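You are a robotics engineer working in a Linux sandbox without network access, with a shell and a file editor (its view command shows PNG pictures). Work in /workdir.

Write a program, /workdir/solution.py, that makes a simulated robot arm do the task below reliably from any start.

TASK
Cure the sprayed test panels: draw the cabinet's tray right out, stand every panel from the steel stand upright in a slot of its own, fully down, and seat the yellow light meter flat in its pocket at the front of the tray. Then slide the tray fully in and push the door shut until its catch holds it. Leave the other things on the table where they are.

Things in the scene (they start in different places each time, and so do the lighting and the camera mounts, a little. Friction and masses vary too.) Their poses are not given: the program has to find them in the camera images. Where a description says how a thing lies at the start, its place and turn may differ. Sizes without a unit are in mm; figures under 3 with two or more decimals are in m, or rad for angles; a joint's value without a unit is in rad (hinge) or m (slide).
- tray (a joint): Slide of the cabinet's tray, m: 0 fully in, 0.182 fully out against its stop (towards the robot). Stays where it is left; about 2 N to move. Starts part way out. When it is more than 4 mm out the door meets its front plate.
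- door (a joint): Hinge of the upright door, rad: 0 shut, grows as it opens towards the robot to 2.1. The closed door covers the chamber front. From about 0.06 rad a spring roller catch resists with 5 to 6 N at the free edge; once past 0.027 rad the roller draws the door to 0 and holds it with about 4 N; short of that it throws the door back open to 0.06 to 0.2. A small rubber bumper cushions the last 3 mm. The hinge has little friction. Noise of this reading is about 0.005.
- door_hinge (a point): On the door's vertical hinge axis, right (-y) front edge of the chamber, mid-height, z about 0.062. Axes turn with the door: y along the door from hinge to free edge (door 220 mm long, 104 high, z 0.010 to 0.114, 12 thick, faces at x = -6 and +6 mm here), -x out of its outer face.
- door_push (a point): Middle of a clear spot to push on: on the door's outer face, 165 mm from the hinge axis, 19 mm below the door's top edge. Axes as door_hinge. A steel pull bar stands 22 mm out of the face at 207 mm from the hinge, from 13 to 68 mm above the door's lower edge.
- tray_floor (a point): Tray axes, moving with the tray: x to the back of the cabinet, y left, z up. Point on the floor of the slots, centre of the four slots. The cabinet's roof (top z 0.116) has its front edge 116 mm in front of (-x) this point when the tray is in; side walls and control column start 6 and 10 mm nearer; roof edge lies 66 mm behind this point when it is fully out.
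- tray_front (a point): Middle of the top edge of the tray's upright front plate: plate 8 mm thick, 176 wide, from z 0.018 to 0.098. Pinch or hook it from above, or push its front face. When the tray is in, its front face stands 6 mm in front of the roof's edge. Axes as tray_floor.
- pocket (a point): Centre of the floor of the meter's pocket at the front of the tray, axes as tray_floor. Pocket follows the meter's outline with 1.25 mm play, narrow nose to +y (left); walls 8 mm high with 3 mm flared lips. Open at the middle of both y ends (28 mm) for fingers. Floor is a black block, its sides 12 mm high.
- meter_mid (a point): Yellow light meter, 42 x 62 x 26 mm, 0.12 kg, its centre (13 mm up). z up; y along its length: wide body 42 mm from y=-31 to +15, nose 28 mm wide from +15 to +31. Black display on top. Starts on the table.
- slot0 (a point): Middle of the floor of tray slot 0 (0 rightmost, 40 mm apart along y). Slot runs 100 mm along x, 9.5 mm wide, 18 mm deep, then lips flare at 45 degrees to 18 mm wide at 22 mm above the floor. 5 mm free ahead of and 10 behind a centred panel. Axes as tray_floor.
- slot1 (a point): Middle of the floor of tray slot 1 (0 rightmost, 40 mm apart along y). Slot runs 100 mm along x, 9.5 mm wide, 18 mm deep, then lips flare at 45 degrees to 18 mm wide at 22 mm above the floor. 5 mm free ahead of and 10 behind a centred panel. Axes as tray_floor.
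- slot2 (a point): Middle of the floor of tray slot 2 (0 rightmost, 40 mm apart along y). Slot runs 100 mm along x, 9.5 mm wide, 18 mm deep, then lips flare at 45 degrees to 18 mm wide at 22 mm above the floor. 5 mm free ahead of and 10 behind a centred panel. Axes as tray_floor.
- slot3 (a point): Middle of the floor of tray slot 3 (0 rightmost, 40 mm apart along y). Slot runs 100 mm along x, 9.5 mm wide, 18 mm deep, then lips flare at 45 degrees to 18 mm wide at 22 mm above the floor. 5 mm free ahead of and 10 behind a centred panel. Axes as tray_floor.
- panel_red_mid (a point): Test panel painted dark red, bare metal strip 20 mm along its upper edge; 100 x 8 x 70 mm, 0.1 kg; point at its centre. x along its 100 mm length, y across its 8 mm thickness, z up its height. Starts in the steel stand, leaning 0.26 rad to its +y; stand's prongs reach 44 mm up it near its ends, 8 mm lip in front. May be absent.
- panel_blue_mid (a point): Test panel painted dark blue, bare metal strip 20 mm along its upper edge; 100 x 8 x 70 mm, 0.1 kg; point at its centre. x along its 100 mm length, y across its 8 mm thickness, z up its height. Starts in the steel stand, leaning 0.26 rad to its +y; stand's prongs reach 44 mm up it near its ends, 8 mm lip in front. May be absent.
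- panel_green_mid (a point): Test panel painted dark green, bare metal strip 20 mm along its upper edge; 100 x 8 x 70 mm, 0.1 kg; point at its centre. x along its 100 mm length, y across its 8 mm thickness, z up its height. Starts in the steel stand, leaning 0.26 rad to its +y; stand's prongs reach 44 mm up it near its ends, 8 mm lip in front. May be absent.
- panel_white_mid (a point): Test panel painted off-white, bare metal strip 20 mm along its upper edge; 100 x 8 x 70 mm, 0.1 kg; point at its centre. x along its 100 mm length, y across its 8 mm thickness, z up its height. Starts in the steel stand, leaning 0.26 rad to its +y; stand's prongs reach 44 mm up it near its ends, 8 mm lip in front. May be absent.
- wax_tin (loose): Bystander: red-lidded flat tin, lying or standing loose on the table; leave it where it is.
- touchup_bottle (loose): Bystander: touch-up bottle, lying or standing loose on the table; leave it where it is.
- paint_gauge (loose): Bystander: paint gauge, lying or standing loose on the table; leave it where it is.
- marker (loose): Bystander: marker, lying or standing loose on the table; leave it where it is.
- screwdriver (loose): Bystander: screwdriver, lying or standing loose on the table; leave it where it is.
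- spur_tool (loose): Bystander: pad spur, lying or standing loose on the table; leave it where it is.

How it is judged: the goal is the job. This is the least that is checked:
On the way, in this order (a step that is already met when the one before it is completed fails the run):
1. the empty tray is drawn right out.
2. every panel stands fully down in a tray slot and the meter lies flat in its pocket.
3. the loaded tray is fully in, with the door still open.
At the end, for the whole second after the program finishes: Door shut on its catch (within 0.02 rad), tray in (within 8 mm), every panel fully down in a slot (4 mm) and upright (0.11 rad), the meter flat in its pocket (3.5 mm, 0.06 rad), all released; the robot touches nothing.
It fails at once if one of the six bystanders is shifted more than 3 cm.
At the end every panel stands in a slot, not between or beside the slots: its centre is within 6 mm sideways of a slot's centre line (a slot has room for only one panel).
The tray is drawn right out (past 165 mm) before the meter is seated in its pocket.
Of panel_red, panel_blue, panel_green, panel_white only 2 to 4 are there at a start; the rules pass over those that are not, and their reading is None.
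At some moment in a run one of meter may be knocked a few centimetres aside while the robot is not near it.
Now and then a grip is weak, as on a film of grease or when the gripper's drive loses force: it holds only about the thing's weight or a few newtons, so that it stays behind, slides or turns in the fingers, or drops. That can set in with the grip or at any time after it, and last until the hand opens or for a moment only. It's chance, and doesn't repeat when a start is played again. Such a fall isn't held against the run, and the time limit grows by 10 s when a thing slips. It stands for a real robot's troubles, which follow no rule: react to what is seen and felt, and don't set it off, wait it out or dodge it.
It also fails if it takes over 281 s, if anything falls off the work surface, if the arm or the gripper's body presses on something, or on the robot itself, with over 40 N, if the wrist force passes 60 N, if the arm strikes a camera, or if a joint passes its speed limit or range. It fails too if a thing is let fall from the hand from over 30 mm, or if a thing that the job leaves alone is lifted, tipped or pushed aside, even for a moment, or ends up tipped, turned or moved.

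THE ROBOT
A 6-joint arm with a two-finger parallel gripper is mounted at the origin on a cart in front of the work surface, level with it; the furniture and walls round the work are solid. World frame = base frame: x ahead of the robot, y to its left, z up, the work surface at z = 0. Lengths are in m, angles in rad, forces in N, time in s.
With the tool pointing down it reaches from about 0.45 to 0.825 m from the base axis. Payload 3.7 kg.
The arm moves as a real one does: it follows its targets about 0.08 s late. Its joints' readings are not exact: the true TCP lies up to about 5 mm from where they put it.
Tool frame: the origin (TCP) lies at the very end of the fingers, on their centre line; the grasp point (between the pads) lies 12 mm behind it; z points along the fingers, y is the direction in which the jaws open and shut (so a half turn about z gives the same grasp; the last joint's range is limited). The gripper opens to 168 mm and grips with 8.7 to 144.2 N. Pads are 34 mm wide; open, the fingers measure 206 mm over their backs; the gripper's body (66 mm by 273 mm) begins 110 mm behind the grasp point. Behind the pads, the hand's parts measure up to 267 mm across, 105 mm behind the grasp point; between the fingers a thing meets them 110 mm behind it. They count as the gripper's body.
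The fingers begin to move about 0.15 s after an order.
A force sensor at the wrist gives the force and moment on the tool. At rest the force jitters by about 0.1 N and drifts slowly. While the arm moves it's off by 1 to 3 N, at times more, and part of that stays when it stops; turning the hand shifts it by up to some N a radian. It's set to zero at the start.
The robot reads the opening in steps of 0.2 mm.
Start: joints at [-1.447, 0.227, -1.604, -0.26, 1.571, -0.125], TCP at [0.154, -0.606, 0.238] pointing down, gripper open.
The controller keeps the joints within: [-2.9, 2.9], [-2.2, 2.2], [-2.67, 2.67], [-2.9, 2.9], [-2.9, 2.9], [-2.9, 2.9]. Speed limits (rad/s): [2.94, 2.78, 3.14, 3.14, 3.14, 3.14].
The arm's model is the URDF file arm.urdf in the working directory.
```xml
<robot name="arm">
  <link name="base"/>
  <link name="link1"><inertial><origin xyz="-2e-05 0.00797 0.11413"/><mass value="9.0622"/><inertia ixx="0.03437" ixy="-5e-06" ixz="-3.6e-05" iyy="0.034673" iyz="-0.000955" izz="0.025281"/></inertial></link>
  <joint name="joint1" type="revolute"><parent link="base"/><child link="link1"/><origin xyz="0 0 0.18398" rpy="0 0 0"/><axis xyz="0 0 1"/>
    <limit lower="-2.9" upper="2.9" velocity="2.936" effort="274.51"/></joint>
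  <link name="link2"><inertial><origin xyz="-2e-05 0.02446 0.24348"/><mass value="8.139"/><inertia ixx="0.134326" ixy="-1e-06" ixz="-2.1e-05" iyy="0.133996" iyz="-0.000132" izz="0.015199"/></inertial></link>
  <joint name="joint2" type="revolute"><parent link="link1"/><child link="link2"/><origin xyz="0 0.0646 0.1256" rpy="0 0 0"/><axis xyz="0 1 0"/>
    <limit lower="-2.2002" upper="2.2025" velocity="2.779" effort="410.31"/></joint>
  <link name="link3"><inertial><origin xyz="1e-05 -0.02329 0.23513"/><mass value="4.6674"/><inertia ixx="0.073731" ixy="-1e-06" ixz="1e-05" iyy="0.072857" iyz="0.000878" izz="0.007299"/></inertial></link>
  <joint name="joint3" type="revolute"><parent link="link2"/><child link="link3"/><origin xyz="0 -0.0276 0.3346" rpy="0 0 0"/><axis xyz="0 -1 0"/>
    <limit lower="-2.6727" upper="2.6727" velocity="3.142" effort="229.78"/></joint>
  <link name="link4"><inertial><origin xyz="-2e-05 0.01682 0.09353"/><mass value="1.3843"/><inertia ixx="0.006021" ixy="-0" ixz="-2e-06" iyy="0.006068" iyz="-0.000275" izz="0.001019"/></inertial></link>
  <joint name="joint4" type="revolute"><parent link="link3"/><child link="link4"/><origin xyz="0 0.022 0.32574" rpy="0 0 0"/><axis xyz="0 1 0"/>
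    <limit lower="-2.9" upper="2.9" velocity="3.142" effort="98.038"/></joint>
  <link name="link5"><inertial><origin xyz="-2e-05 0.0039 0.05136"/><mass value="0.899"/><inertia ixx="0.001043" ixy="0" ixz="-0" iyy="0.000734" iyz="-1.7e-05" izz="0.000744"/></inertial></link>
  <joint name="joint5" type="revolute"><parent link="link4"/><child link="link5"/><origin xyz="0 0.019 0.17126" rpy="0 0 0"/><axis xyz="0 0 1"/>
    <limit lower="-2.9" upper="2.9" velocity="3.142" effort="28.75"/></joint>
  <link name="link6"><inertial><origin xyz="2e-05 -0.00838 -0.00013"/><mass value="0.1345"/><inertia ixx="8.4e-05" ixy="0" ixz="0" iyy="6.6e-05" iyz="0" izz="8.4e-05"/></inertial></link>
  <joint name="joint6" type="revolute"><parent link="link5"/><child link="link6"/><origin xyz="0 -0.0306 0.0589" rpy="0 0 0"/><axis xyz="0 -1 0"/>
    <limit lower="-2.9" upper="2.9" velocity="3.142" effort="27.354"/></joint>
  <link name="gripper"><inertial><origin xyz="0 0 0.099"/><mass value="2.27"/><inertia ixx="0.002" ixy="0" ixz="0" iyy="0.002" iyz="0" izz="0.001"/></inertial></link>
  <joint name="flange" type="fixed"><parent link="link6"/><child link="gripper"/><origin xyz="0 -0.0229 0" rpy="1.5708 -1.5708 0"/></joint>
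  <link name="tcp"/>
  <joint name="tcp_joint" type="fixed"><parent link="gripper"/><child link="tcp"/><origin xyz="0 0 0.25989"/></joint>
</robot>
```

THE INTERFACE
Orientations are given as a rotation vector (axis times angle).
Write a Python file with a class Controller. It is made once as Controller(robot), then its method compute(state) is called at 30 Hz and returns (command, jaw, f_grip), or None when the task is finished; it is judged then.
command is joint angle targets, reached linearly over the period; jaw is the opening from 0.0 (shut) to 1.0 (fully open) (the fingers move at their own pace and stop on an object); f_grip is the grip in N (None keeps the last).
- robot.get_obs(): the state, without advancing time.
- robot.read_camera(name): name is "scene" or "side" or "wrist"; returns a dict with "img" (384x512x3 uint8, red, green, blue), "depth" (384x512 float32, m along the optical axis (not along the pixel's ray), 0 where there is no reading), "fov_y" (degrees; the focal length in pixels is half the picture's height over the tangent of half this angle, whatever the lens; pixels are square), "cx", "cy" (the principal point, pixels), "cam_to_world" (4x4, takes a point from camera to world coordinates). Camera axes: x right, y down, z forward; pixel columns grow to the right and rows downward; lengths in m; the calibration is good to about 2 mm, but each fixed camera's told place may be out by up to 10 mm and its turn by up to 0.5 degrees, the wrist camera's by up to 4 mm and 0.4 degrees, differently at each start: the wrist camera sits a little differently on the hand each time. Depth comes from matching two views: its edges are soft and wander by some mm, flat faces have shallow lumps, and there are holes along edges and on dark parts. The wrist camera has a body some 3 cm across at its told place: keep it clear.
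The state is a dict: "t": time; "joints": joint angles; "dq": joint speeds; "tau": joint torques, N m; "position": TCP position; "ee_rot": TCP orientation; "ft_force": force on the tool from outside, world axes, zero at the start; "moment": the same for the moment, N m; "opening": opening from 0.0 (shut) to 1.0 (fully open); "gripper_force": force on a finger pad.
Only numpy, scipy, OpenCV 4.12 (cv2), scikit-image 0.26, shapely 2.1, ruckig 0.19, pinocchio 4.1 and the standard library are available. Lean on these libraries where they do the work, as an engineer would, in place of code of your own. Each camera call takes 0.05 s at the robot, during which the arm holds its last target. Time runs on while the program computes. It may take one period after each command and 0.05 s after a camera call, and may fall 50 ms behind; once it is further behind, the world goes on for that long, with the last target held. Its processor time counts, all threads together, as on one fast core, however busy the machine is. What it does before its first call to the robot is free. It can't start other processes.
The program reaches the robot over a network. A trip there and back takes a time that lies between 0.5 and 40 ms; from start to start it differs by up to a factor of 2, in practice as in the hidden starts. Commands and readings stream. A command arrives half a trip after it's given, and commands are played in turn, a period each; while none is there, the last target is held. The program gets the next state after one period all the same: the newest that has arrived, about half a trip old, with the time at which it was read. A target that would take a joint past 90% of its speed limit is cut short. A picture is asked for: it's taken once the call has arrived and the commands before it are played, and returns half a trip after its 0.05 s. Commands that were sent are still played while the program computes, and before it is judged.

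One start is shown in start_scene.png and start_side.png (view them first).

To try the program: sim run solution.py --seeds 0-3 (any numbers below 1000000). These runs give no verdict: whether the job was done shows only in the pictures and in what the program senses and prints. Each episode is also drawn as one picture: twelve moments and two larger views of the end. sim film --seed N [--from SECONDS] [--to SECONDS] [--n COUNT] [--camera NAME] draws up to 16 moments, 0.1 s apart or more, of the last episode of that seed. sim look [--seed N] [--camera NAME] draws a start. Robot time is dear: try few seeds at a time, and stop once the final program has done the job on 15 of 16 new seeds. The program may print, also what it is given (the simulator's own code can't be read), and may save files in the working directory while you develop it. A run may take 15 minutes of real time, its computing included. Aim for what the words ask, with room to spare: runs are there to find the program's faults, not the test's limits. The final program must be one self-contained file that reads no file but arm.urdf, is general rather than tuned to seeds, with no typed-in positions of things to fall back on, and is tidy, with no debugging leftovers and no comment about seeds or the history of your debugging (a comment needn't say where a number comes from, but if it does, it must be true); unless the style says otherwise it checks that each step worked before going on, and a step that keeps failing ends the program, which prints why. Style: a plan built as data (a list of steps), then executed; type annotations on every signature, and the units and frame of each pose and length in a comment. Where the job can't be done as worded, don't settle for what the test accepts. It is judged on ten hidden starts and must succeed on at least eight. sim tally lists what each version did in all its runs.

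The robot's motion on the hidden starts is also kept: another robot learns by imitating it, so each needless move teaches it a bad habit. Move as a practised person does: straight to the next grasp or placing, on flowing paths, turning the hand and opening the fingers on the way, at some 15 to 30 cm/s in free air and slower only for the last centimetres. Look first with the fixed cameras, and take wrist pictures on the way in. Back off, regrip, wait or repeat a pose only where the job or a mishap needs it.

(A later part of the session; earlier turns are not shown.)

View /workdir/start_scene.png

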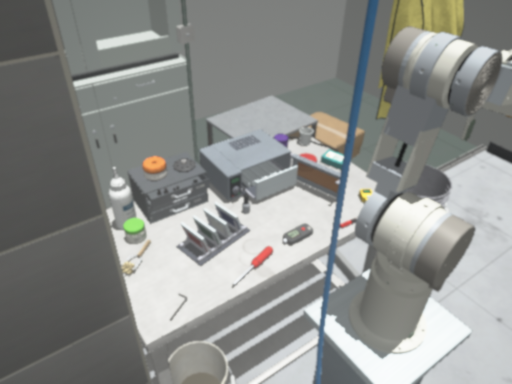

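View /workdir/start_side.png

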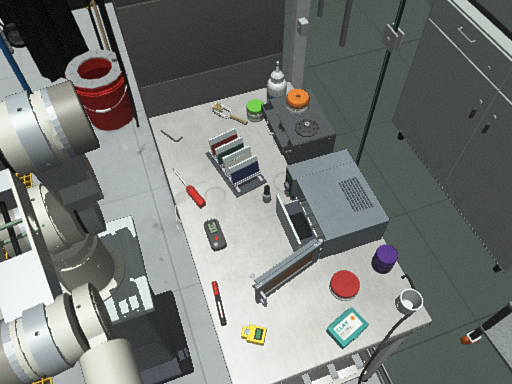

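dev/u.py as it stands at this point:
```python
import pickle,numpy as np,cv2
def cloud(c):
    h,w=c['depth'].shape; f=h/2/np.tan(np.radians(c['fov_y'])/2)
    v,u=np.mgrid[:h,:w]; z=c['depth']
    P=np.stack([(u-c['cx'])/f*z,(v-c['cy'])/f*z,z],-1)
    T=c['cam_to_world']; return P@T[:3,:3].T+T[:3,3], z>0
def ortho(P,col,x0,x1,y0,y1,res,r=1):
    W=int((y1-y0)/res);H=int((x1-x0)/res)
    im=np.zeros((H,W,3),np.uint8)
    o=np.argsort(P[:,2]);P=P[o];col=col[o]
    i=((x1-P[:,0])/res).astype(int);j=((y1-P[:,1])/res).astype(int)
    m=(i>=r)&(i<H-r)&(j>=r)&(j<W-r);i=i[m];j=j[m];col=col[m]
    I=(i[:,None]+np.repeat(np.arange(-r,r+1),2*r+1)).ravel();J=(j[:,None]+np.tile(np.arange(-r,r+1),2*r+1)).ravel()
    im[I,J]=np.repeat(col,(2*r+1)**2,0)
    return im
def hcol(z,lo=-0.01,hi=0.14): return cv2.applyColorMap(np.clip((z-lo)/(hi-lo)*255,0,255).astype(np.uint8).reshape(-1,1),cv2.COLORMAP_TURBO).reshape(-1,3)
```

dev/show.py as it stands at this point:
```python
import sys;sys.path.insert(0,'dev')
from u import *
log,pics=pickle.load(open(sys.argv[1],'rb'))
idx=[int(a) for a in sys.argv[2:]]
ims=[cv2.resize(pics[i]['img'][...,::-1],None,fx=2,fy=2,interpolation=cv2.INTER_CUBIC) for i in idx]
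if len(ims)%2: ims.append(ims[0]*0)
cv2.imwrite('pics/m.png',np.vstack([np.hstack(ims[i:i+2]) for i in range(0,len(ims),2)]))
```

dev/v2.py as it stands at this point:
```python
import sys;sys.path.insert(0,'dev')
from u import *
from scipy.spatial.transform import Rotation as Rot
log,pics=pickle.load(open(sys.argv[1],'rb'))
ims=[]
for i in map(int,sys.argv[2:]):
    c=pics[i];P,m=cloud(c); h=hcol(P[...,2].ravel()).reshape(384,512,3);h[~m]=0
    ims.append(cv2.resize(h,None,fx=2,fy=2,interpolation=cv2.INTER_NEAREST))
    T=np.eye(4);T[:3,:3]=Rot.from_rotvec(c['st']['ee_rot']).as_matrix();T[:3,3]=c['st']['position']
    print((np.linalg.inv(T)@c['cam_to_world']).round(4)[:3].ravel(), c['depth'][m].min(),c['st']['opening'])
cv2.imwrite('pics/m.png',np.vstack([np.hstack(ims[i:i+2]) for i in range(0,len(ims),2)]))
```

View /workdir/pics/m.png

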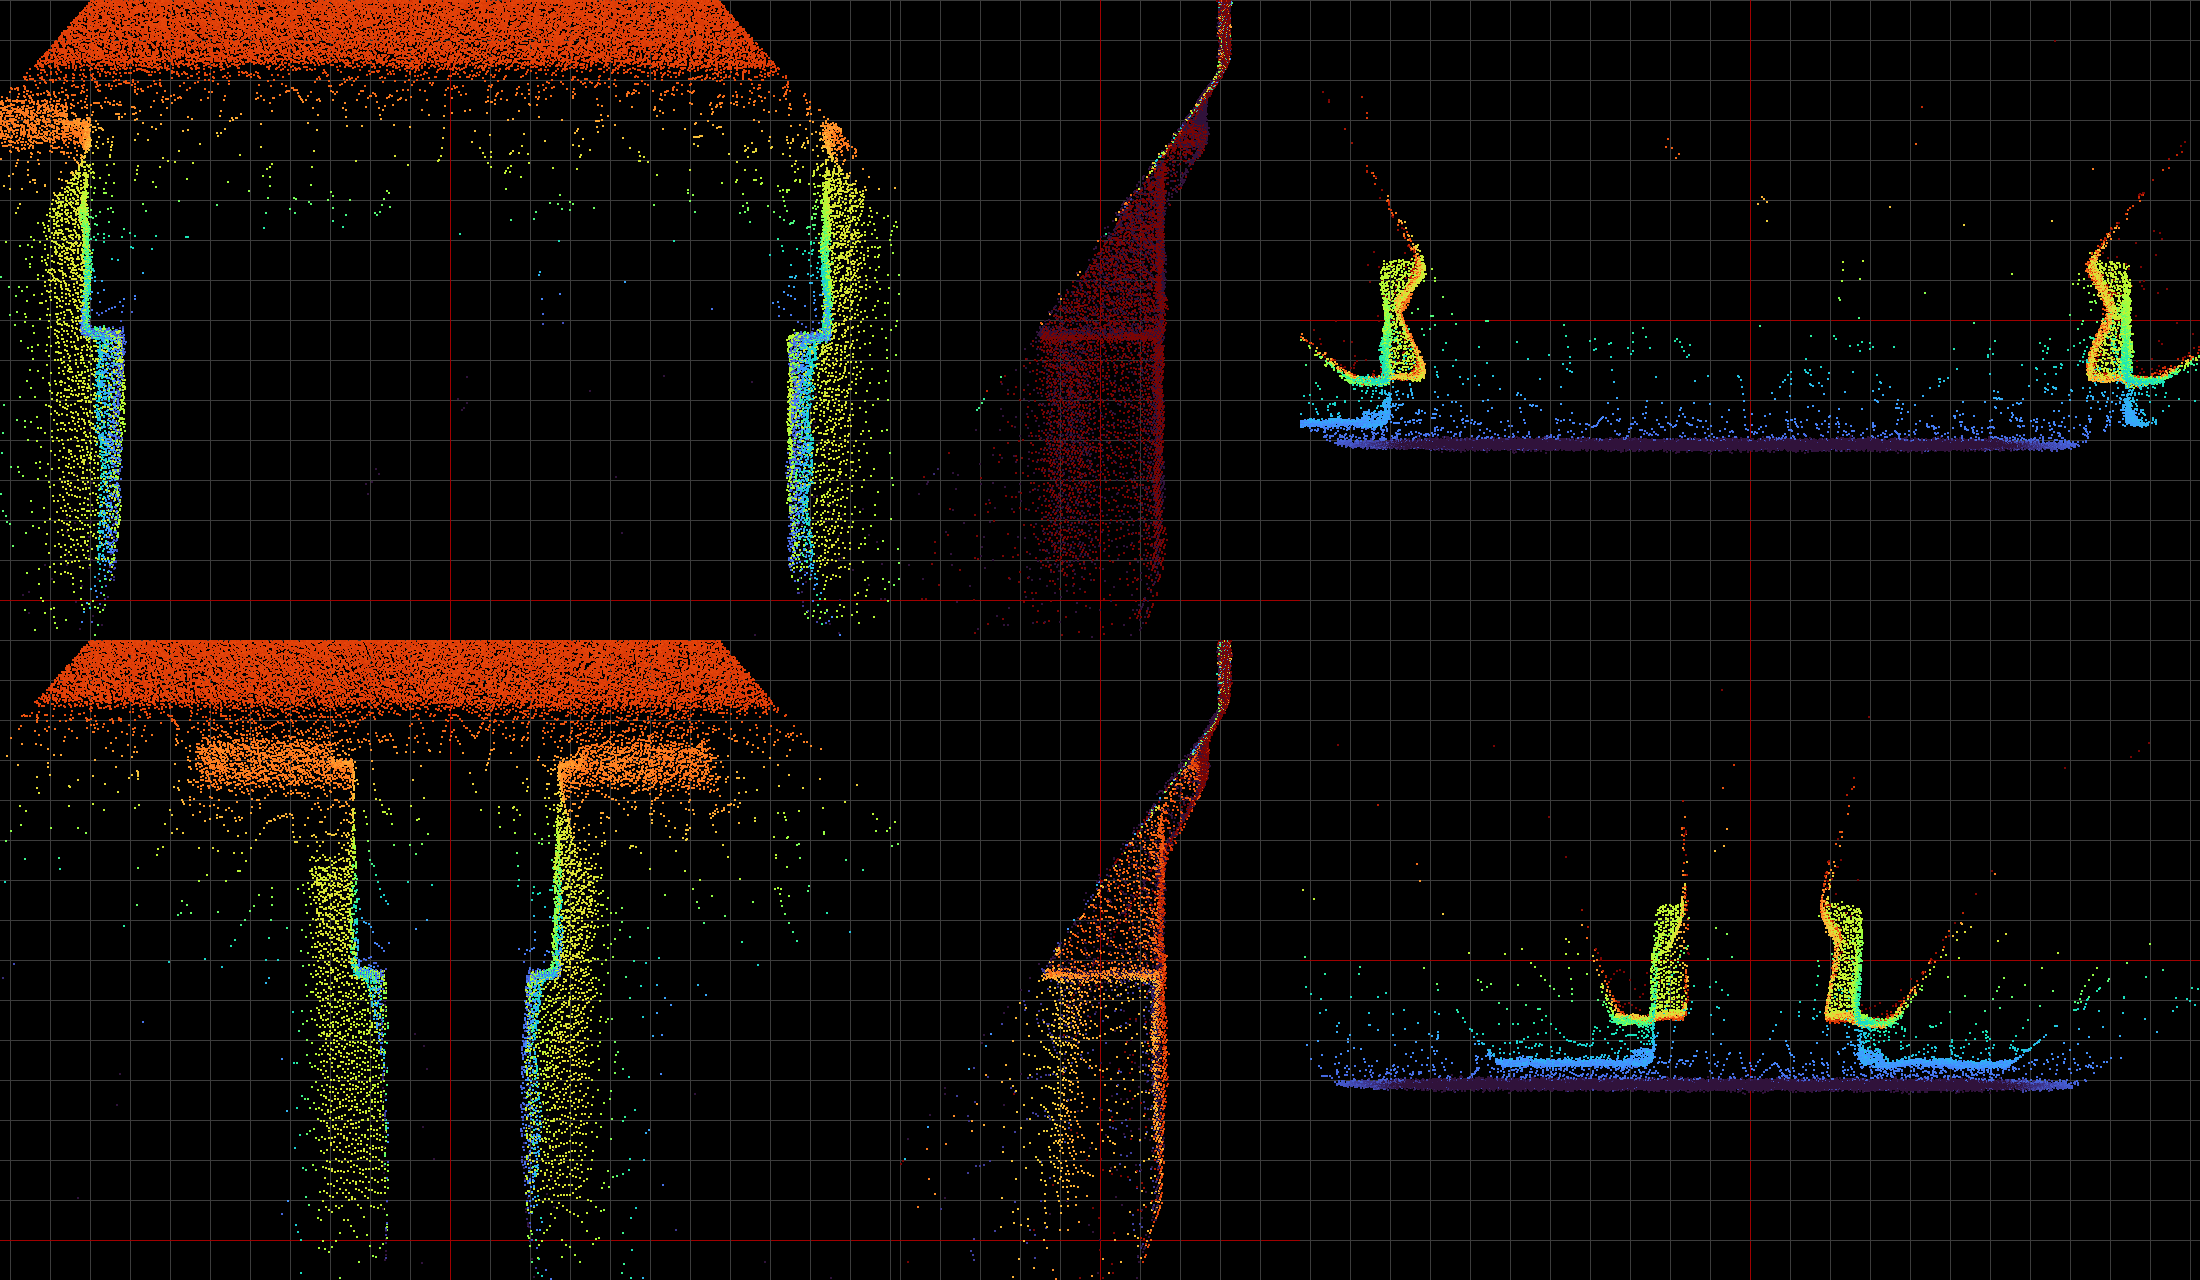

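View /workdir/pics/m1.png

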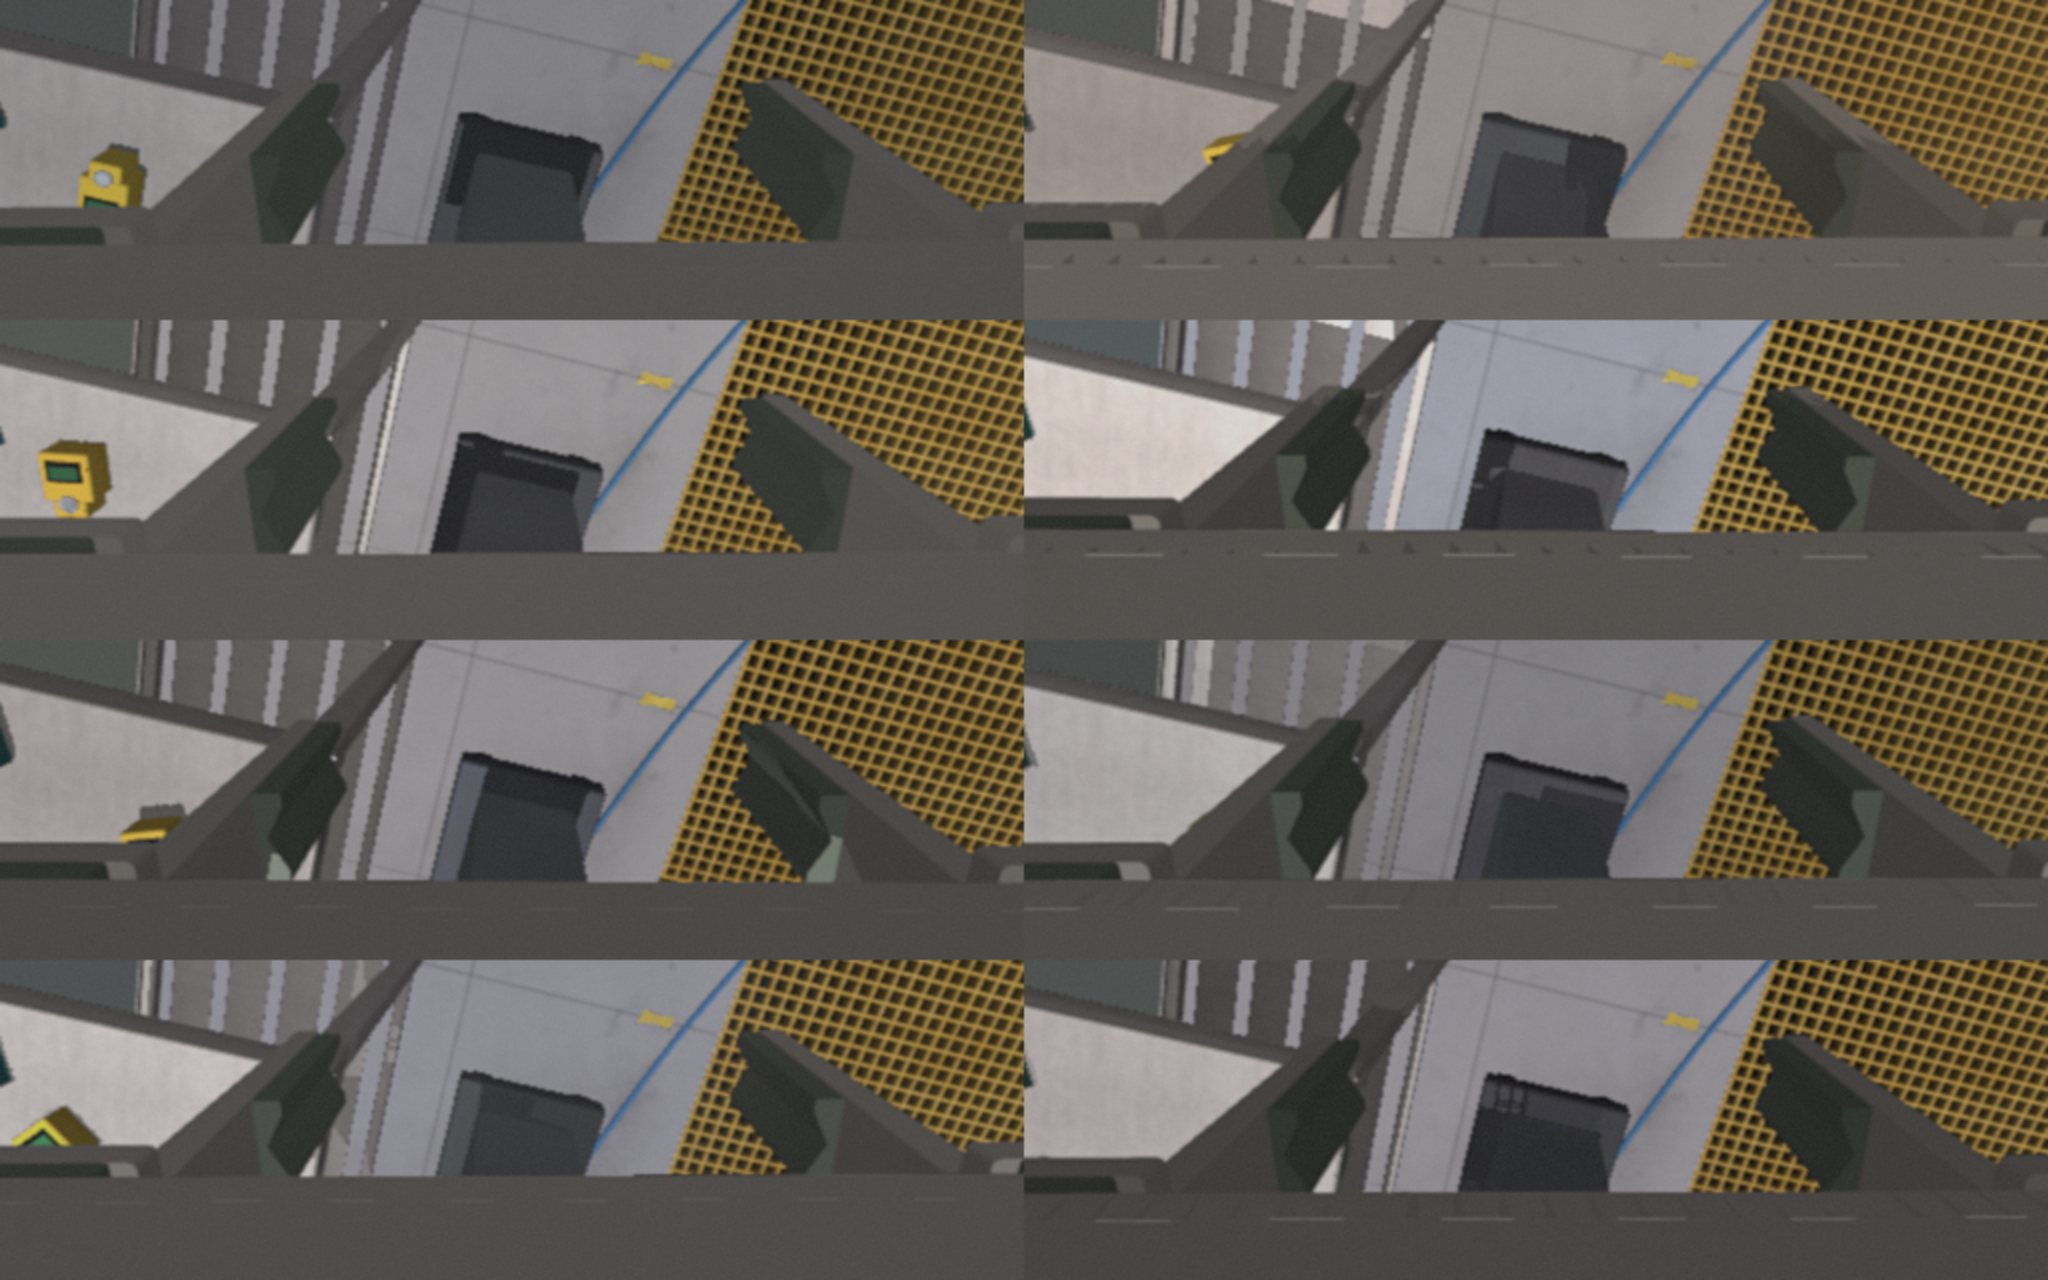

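```bash
cd /workdir; cat > dev/v4.py <<'E'
import sys;sys.path.insert(0,'dev')
from u import *
log,pics=pickle.load(open('data/s1_27194.pkl','rb'))
for i in (2,3,4):
    P,m=cloud(pics[i]);P=P[m];Q=P[(abs(P[:,2]-0.097)<0.005)&(P[:,0]<0.6)&(P[:,0]>0.5)&(P[:,1]>-0.14)&(P[:,1]<0.06)]
    print(np.median(Q,0),np.polyfit(Q[:,1],Q[:,0],1),np.percentile(Q[:,1],[1,99]))
E
python dev/v4.py
```

```text
[ 0.56703751 -0.06901376  0.09775727] [-0.01885008  0.56567419] [-0.13887438  0.02849887]
[ 0.56659369 -0.06747588  0.098556  ] [-0.02044444  0.56502845] [-0.13876157  0.02870801]
[ 0.56629347 -0.05466902  0.0982123 ] [-0.01027395  0.56520797] [-0.13751853  0.02458645]
```

```bash
cd /workdir; cat dev/core.py > dev/s2.py; cat >> dev/s2.py <<'E'
class Controller(Base):
    name='s2'
    def run(s):
        s.pic('side')
        def look(p):
            yield from s.go(p); yield from s.wait(0.55); s.pic(); print(s.q.round(2))
        s.jaw=0.16; y=-np.pi/2+0.018
        yield from s.go([0.45,-0.33,0.2,-1.4],0.3)
        yield from s.go([0.566,-0.057,0.14,y],0.3)
        yield from s.go([0.566,-0.057,0.078,y],0.1); yield from s.wait(0.3)
        s.jaw=0; yield from s.wait(0.7); print(s.st['opening']*168,s.st['gripper_force'])
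        d=np.array([-1,-0.018,0,0,0,0])
        yield from s.go(s.p+d*0.09,0.12)
        f0=s.st['ft_force'].copy()
        for i in range(100):
            s.p=s.p+d*0.02*DT; yield
            print(i,(s.log[-1][1][:3]*1e3).round(1),(s.st['position']*1e3).round(1),s.st['ft_force'].round(1),s.st['gripper_force'])
            if s.st['ft_force'][0]-f0[0]>7: break
        s.p=s.log[-1][1].copy(); s.h.extend([s.p.copy()]*12)
        for i in range(8):
            yield
            print(i,(s.log[-1][1][:3]*1e3).round(1),(s.st['position']*1e3).round(1),s.st['ft_force'].round(1))
        s.jaw=0.16; yield from s.wait(0.5)
        yield from look(s.p+[0,0,0.05,0,0,0])
        yield from look([0.5,-0.03,0.14,0])
        yield from look([0.53,-0.057,0.14,0])
        yield from look([0.56,-0.057,0.16,0])
        s.pic('side');s.pic('scene')
E
sim run dev/s2.py --seeds 0; python dev/show.py data/s2_*.pkl 1 2 3 4; cp pics/m.png pics/m1.png; python dev/v2.py data/s2_*.pkl 1 2 3 4
```

View /workdir/pics/m1.png

View /workdir/pics/m.png

```text
seed 0: ran (12.32 s)
  peaks (forces smoothed over 0.04 s; joint_speed as a share of its limit): {'wrist_N': 58.67, 'joint_speed': 0.41}
  printed:
    7.874062611593858 29.987241625785828
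    0 [489.7 -58.4  78. ] [499.5 -58.4  78.4] [ 2.8 -1.9  2.5] 29.993386566638947
    1 [486.  -58.4  78. ] [495.6 -58.4  78.4] [ 2.7 -1.6  2.5] 29.99385505914688
    2 [482.7 -58.5  78. ] [491.7 -58.5  78.4] [ 2.4 -1.7  2.1] 29.99273121356964
    3 [479.8 -58.6  78. ] [487.9 -58.5  78.4] [ 2.6 -1.8  1.1] 29.993105828762054
    4 [477.5 -58.6  78. ] [484.4 -58.6  78.4] [ 1.7 -1.9 -0.6] 29.991933703422546
    5 [475.8 -58.6  78. ] [481.2 -58.7  78.4] [ 1.1 -2.2 -2.4] 29.992041885852814
    6 [474.6 -58.6  78. ] [478.5 -58.7  78.4] [ 0.6 -1.4 -3.8] 29.991647601127625
    7 [473.7 -58.7  78. ] [476.3 -58.7  78.4] [-0.  -0.9 -4.7] 29.992364645004272
    8 [473.  -58.7  78. ] [474.8 -58.8  78.4] [ 0.3 -1.2 -5.1] 29.99276429414749
    9 [472.3 -58.7  78. ] [473.8 -58.8  78.4] [ 1.1 -1.3 -3.8] 29.993863105773926
    10 [471.7 -58.7  78. ] [473.2 -58.8  78.4] [ 1.9 -1.  -1.9] 29.99540627002716
    11 [471.  -58.7  78. ] [472.8 -58.8  78.3] [ 2.2 -0.9  0.6] 29.99597132205963
    12 [470.3 -58.7  78. ] [472.4 -58.8  78.3] [ 2.5 -0.8  2.9] 29.999261498451233
    13 [469.7 -58.7  78. ] [472.  -58.8  78.3] [ 2.6 -0.5  4.4] 30.00100314617157
    14 [469.  -58.7  78. ] [471.5 -58.8  78.3] [ 2.6 -0.4  6. ] 30.002772510051727
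    15 [468.3 -58.8  78. ] [470.9 -58.8  78.3] [ 2.4 -0.3  6.3] 30.00365674495697
    16 [467.7 -58.8  78. ] [470.2 -58.8  78.3] [ 2.3 -0.5  5.8] 30.003143548965454
    17 [467.  -58.8  78. ] [469.5 -58.9  78.3] [ 2.1 -0.9  5.5] 30.00256597995758
    18 [466.3 -58.8  78. ] [468.7 -58.9  78.3] [ 2.3 -1.   5.2] 30.002901256084442
    19 [465.7 -58.8  78. ] [468.  -58.9  78.3] [ 2.3 -1.   5. ] 30.002272725105286
    20 [465.  -58.8  78. ] [467.4 -58.9  78.3] [ 2.5 -0.8  5.1] 30.002430975437164
    21 [464.3 -58.8  78. ] [466.7 -58.9  78.3] [ 2.  -0.6  5.6] 30.00245600938797
    22 [463.7 -58.8  78. ] [466.  -58.9  78.3] [ 2.2 -0.4  5.4] 30.002243220806122
    23 [463.  -58.9  78. ] [465.3 -58.9  78.3] [ 2.5 -0.5  5.3] 30.002640187740326
    24 [462.3 -58.9  78. ] [464.6 -58.9  78.3] [ 2.4 -0.6  5.4] 30.002523064613342
    25 [461.7 -58.9  78. ] [463.9 -59.   78.3] [ 2.6 -0.8  5.4] 30.001380443572998
    26 [461.  -58.9  78. ] [463.3 -59.   78.3] [ 2.4 -0.7  5.2] 30.002277195453644
    27 [460.3 -58.9  78. ] [462.6 -59.   78.3] [ 2.4 -0.8  5.4] 30.00214844942093
    28 [459.7 -58.9  78. ] [461.9 -59.   78.3] [ 2.4 -0.7  5.2] 30.001103281974792
    29 [459.  -58.9  78. ] [461.3 -59.   78.3] [ 2.4 -0.5  5.2] 30.00156283378601
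    30 [458.3 -58.9  78. ] [460.6 -59.   78.3] [ 2.3 -0.7  5.4] 30.00268578529358
    31 [457.7 -58.9  78. ] [459.9 -59.   78.3] [ 2.6 -0.5  5.5] 30.002437233924866
    32 [457. -59.  78.] [459.3 -59.   78.3] [ 2.5 -0.4  5.1] 30.002223551273346
    33 [456.3 -59.   78. ] [458.6 -59.   78.3] [ 2.5 -0.2  5.2] 30.0032240152359
    34 [455.7 -59.   78. ] [457.9 -59.1  78.3] [ 2.4 -0.3  5.3] 30.001640617847443
    35 [455. -59.  78.] [457.3 -59.1  78.3] [ 2.4 -0.4  5.1] 30.002218186855316
    36 [454.3 -59.   78. ] [456.6 -59.1  78.3] [11.8 -3.  -4.8] 30.050323605537415
    0 [454.3 -59.   78. ] [456.5 -58.9  78.6] [ 44.3  -9.4 -40. ]
    1 [454.3 -59.   78. ] [456.5 -58.6  78.8] [ 43.7  -8.8 -36.1]
    2 [454.3 -59.   78. ] [456.5 -58.5  79. ] [ 44.1  -8.5 -36.9]
    3 [454.3 -59.   78. ] [456.5 -58.5  79. ] [ 44.8  -8.2 -38. ]
    4 [454.3 -59.   78. ] [456.5 -58.5  79. ] [ 44.5  -8.1 -37.7]
    5 [454.3 -59.   78. ] [456.5 -58.5  79. ] [ 44.5  -8.2 -37.7]
    6 [454.3 -59.   78. ] [456.5 -58.5  79. ] [ 44.6  -8.2 -37.6]
    7 [454.3 -59.   78. ] [456.5 -58.5  79. ] [ 44.6  -8.1 -37.7]
    [-0.3  -0.11 -2.34 -0.66  1.57  1.25]
    [-0.22  0.   -2.19 -0.63  1.57 -0.22]
    [-0.25  0.1  -2.09 -0.62  1.57 -0.25]
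    [-0.24  0.14 -1.97 -0.54  1.57 -0.24]
seed 0 drawn, picture: /workdir/pics/film_10_0.png
1 run
[-6.000e-04 -9.605e-01 -2.783e-01  9.540e-02  1.000e+00 -5.000e-04
 -6.000e-04 -1.140e-02  5.000e-04 -2.783e-01  9.605e-01 -2.206e-01] 0.06649412 0.1593560290441614
[-8.000e-04 -9.603e-01 -2.788e-01  9.530e-02  1.000e+00 -7.000e-04
 -3.000e-04 -1.140e-02  1.000e-04 -2.788e-01  9.603e-01 -2.201e-01] 0.06625523 0.1593560290441614
[-9.000e-04 -9.603e-01 -2.791e-01  9.540e-02  1.000e+00 -9.000e-04
 -4.000e-04 -1.120e-02  2.000e-04 -2.791e-01  9.603e-01 -2.199e-01] 0.06624389 0.1593560290441614
[-6.000e-04 -9.604e-01 -2.786e-01  9.540e-02  1.000e+00 -6.000e-04
 -2.000e-04 -1.140e-02  0.000e+00 -2.786e-01  9.604e-01 -2.202e-01] 0.06644614 0.1593560290441614
```

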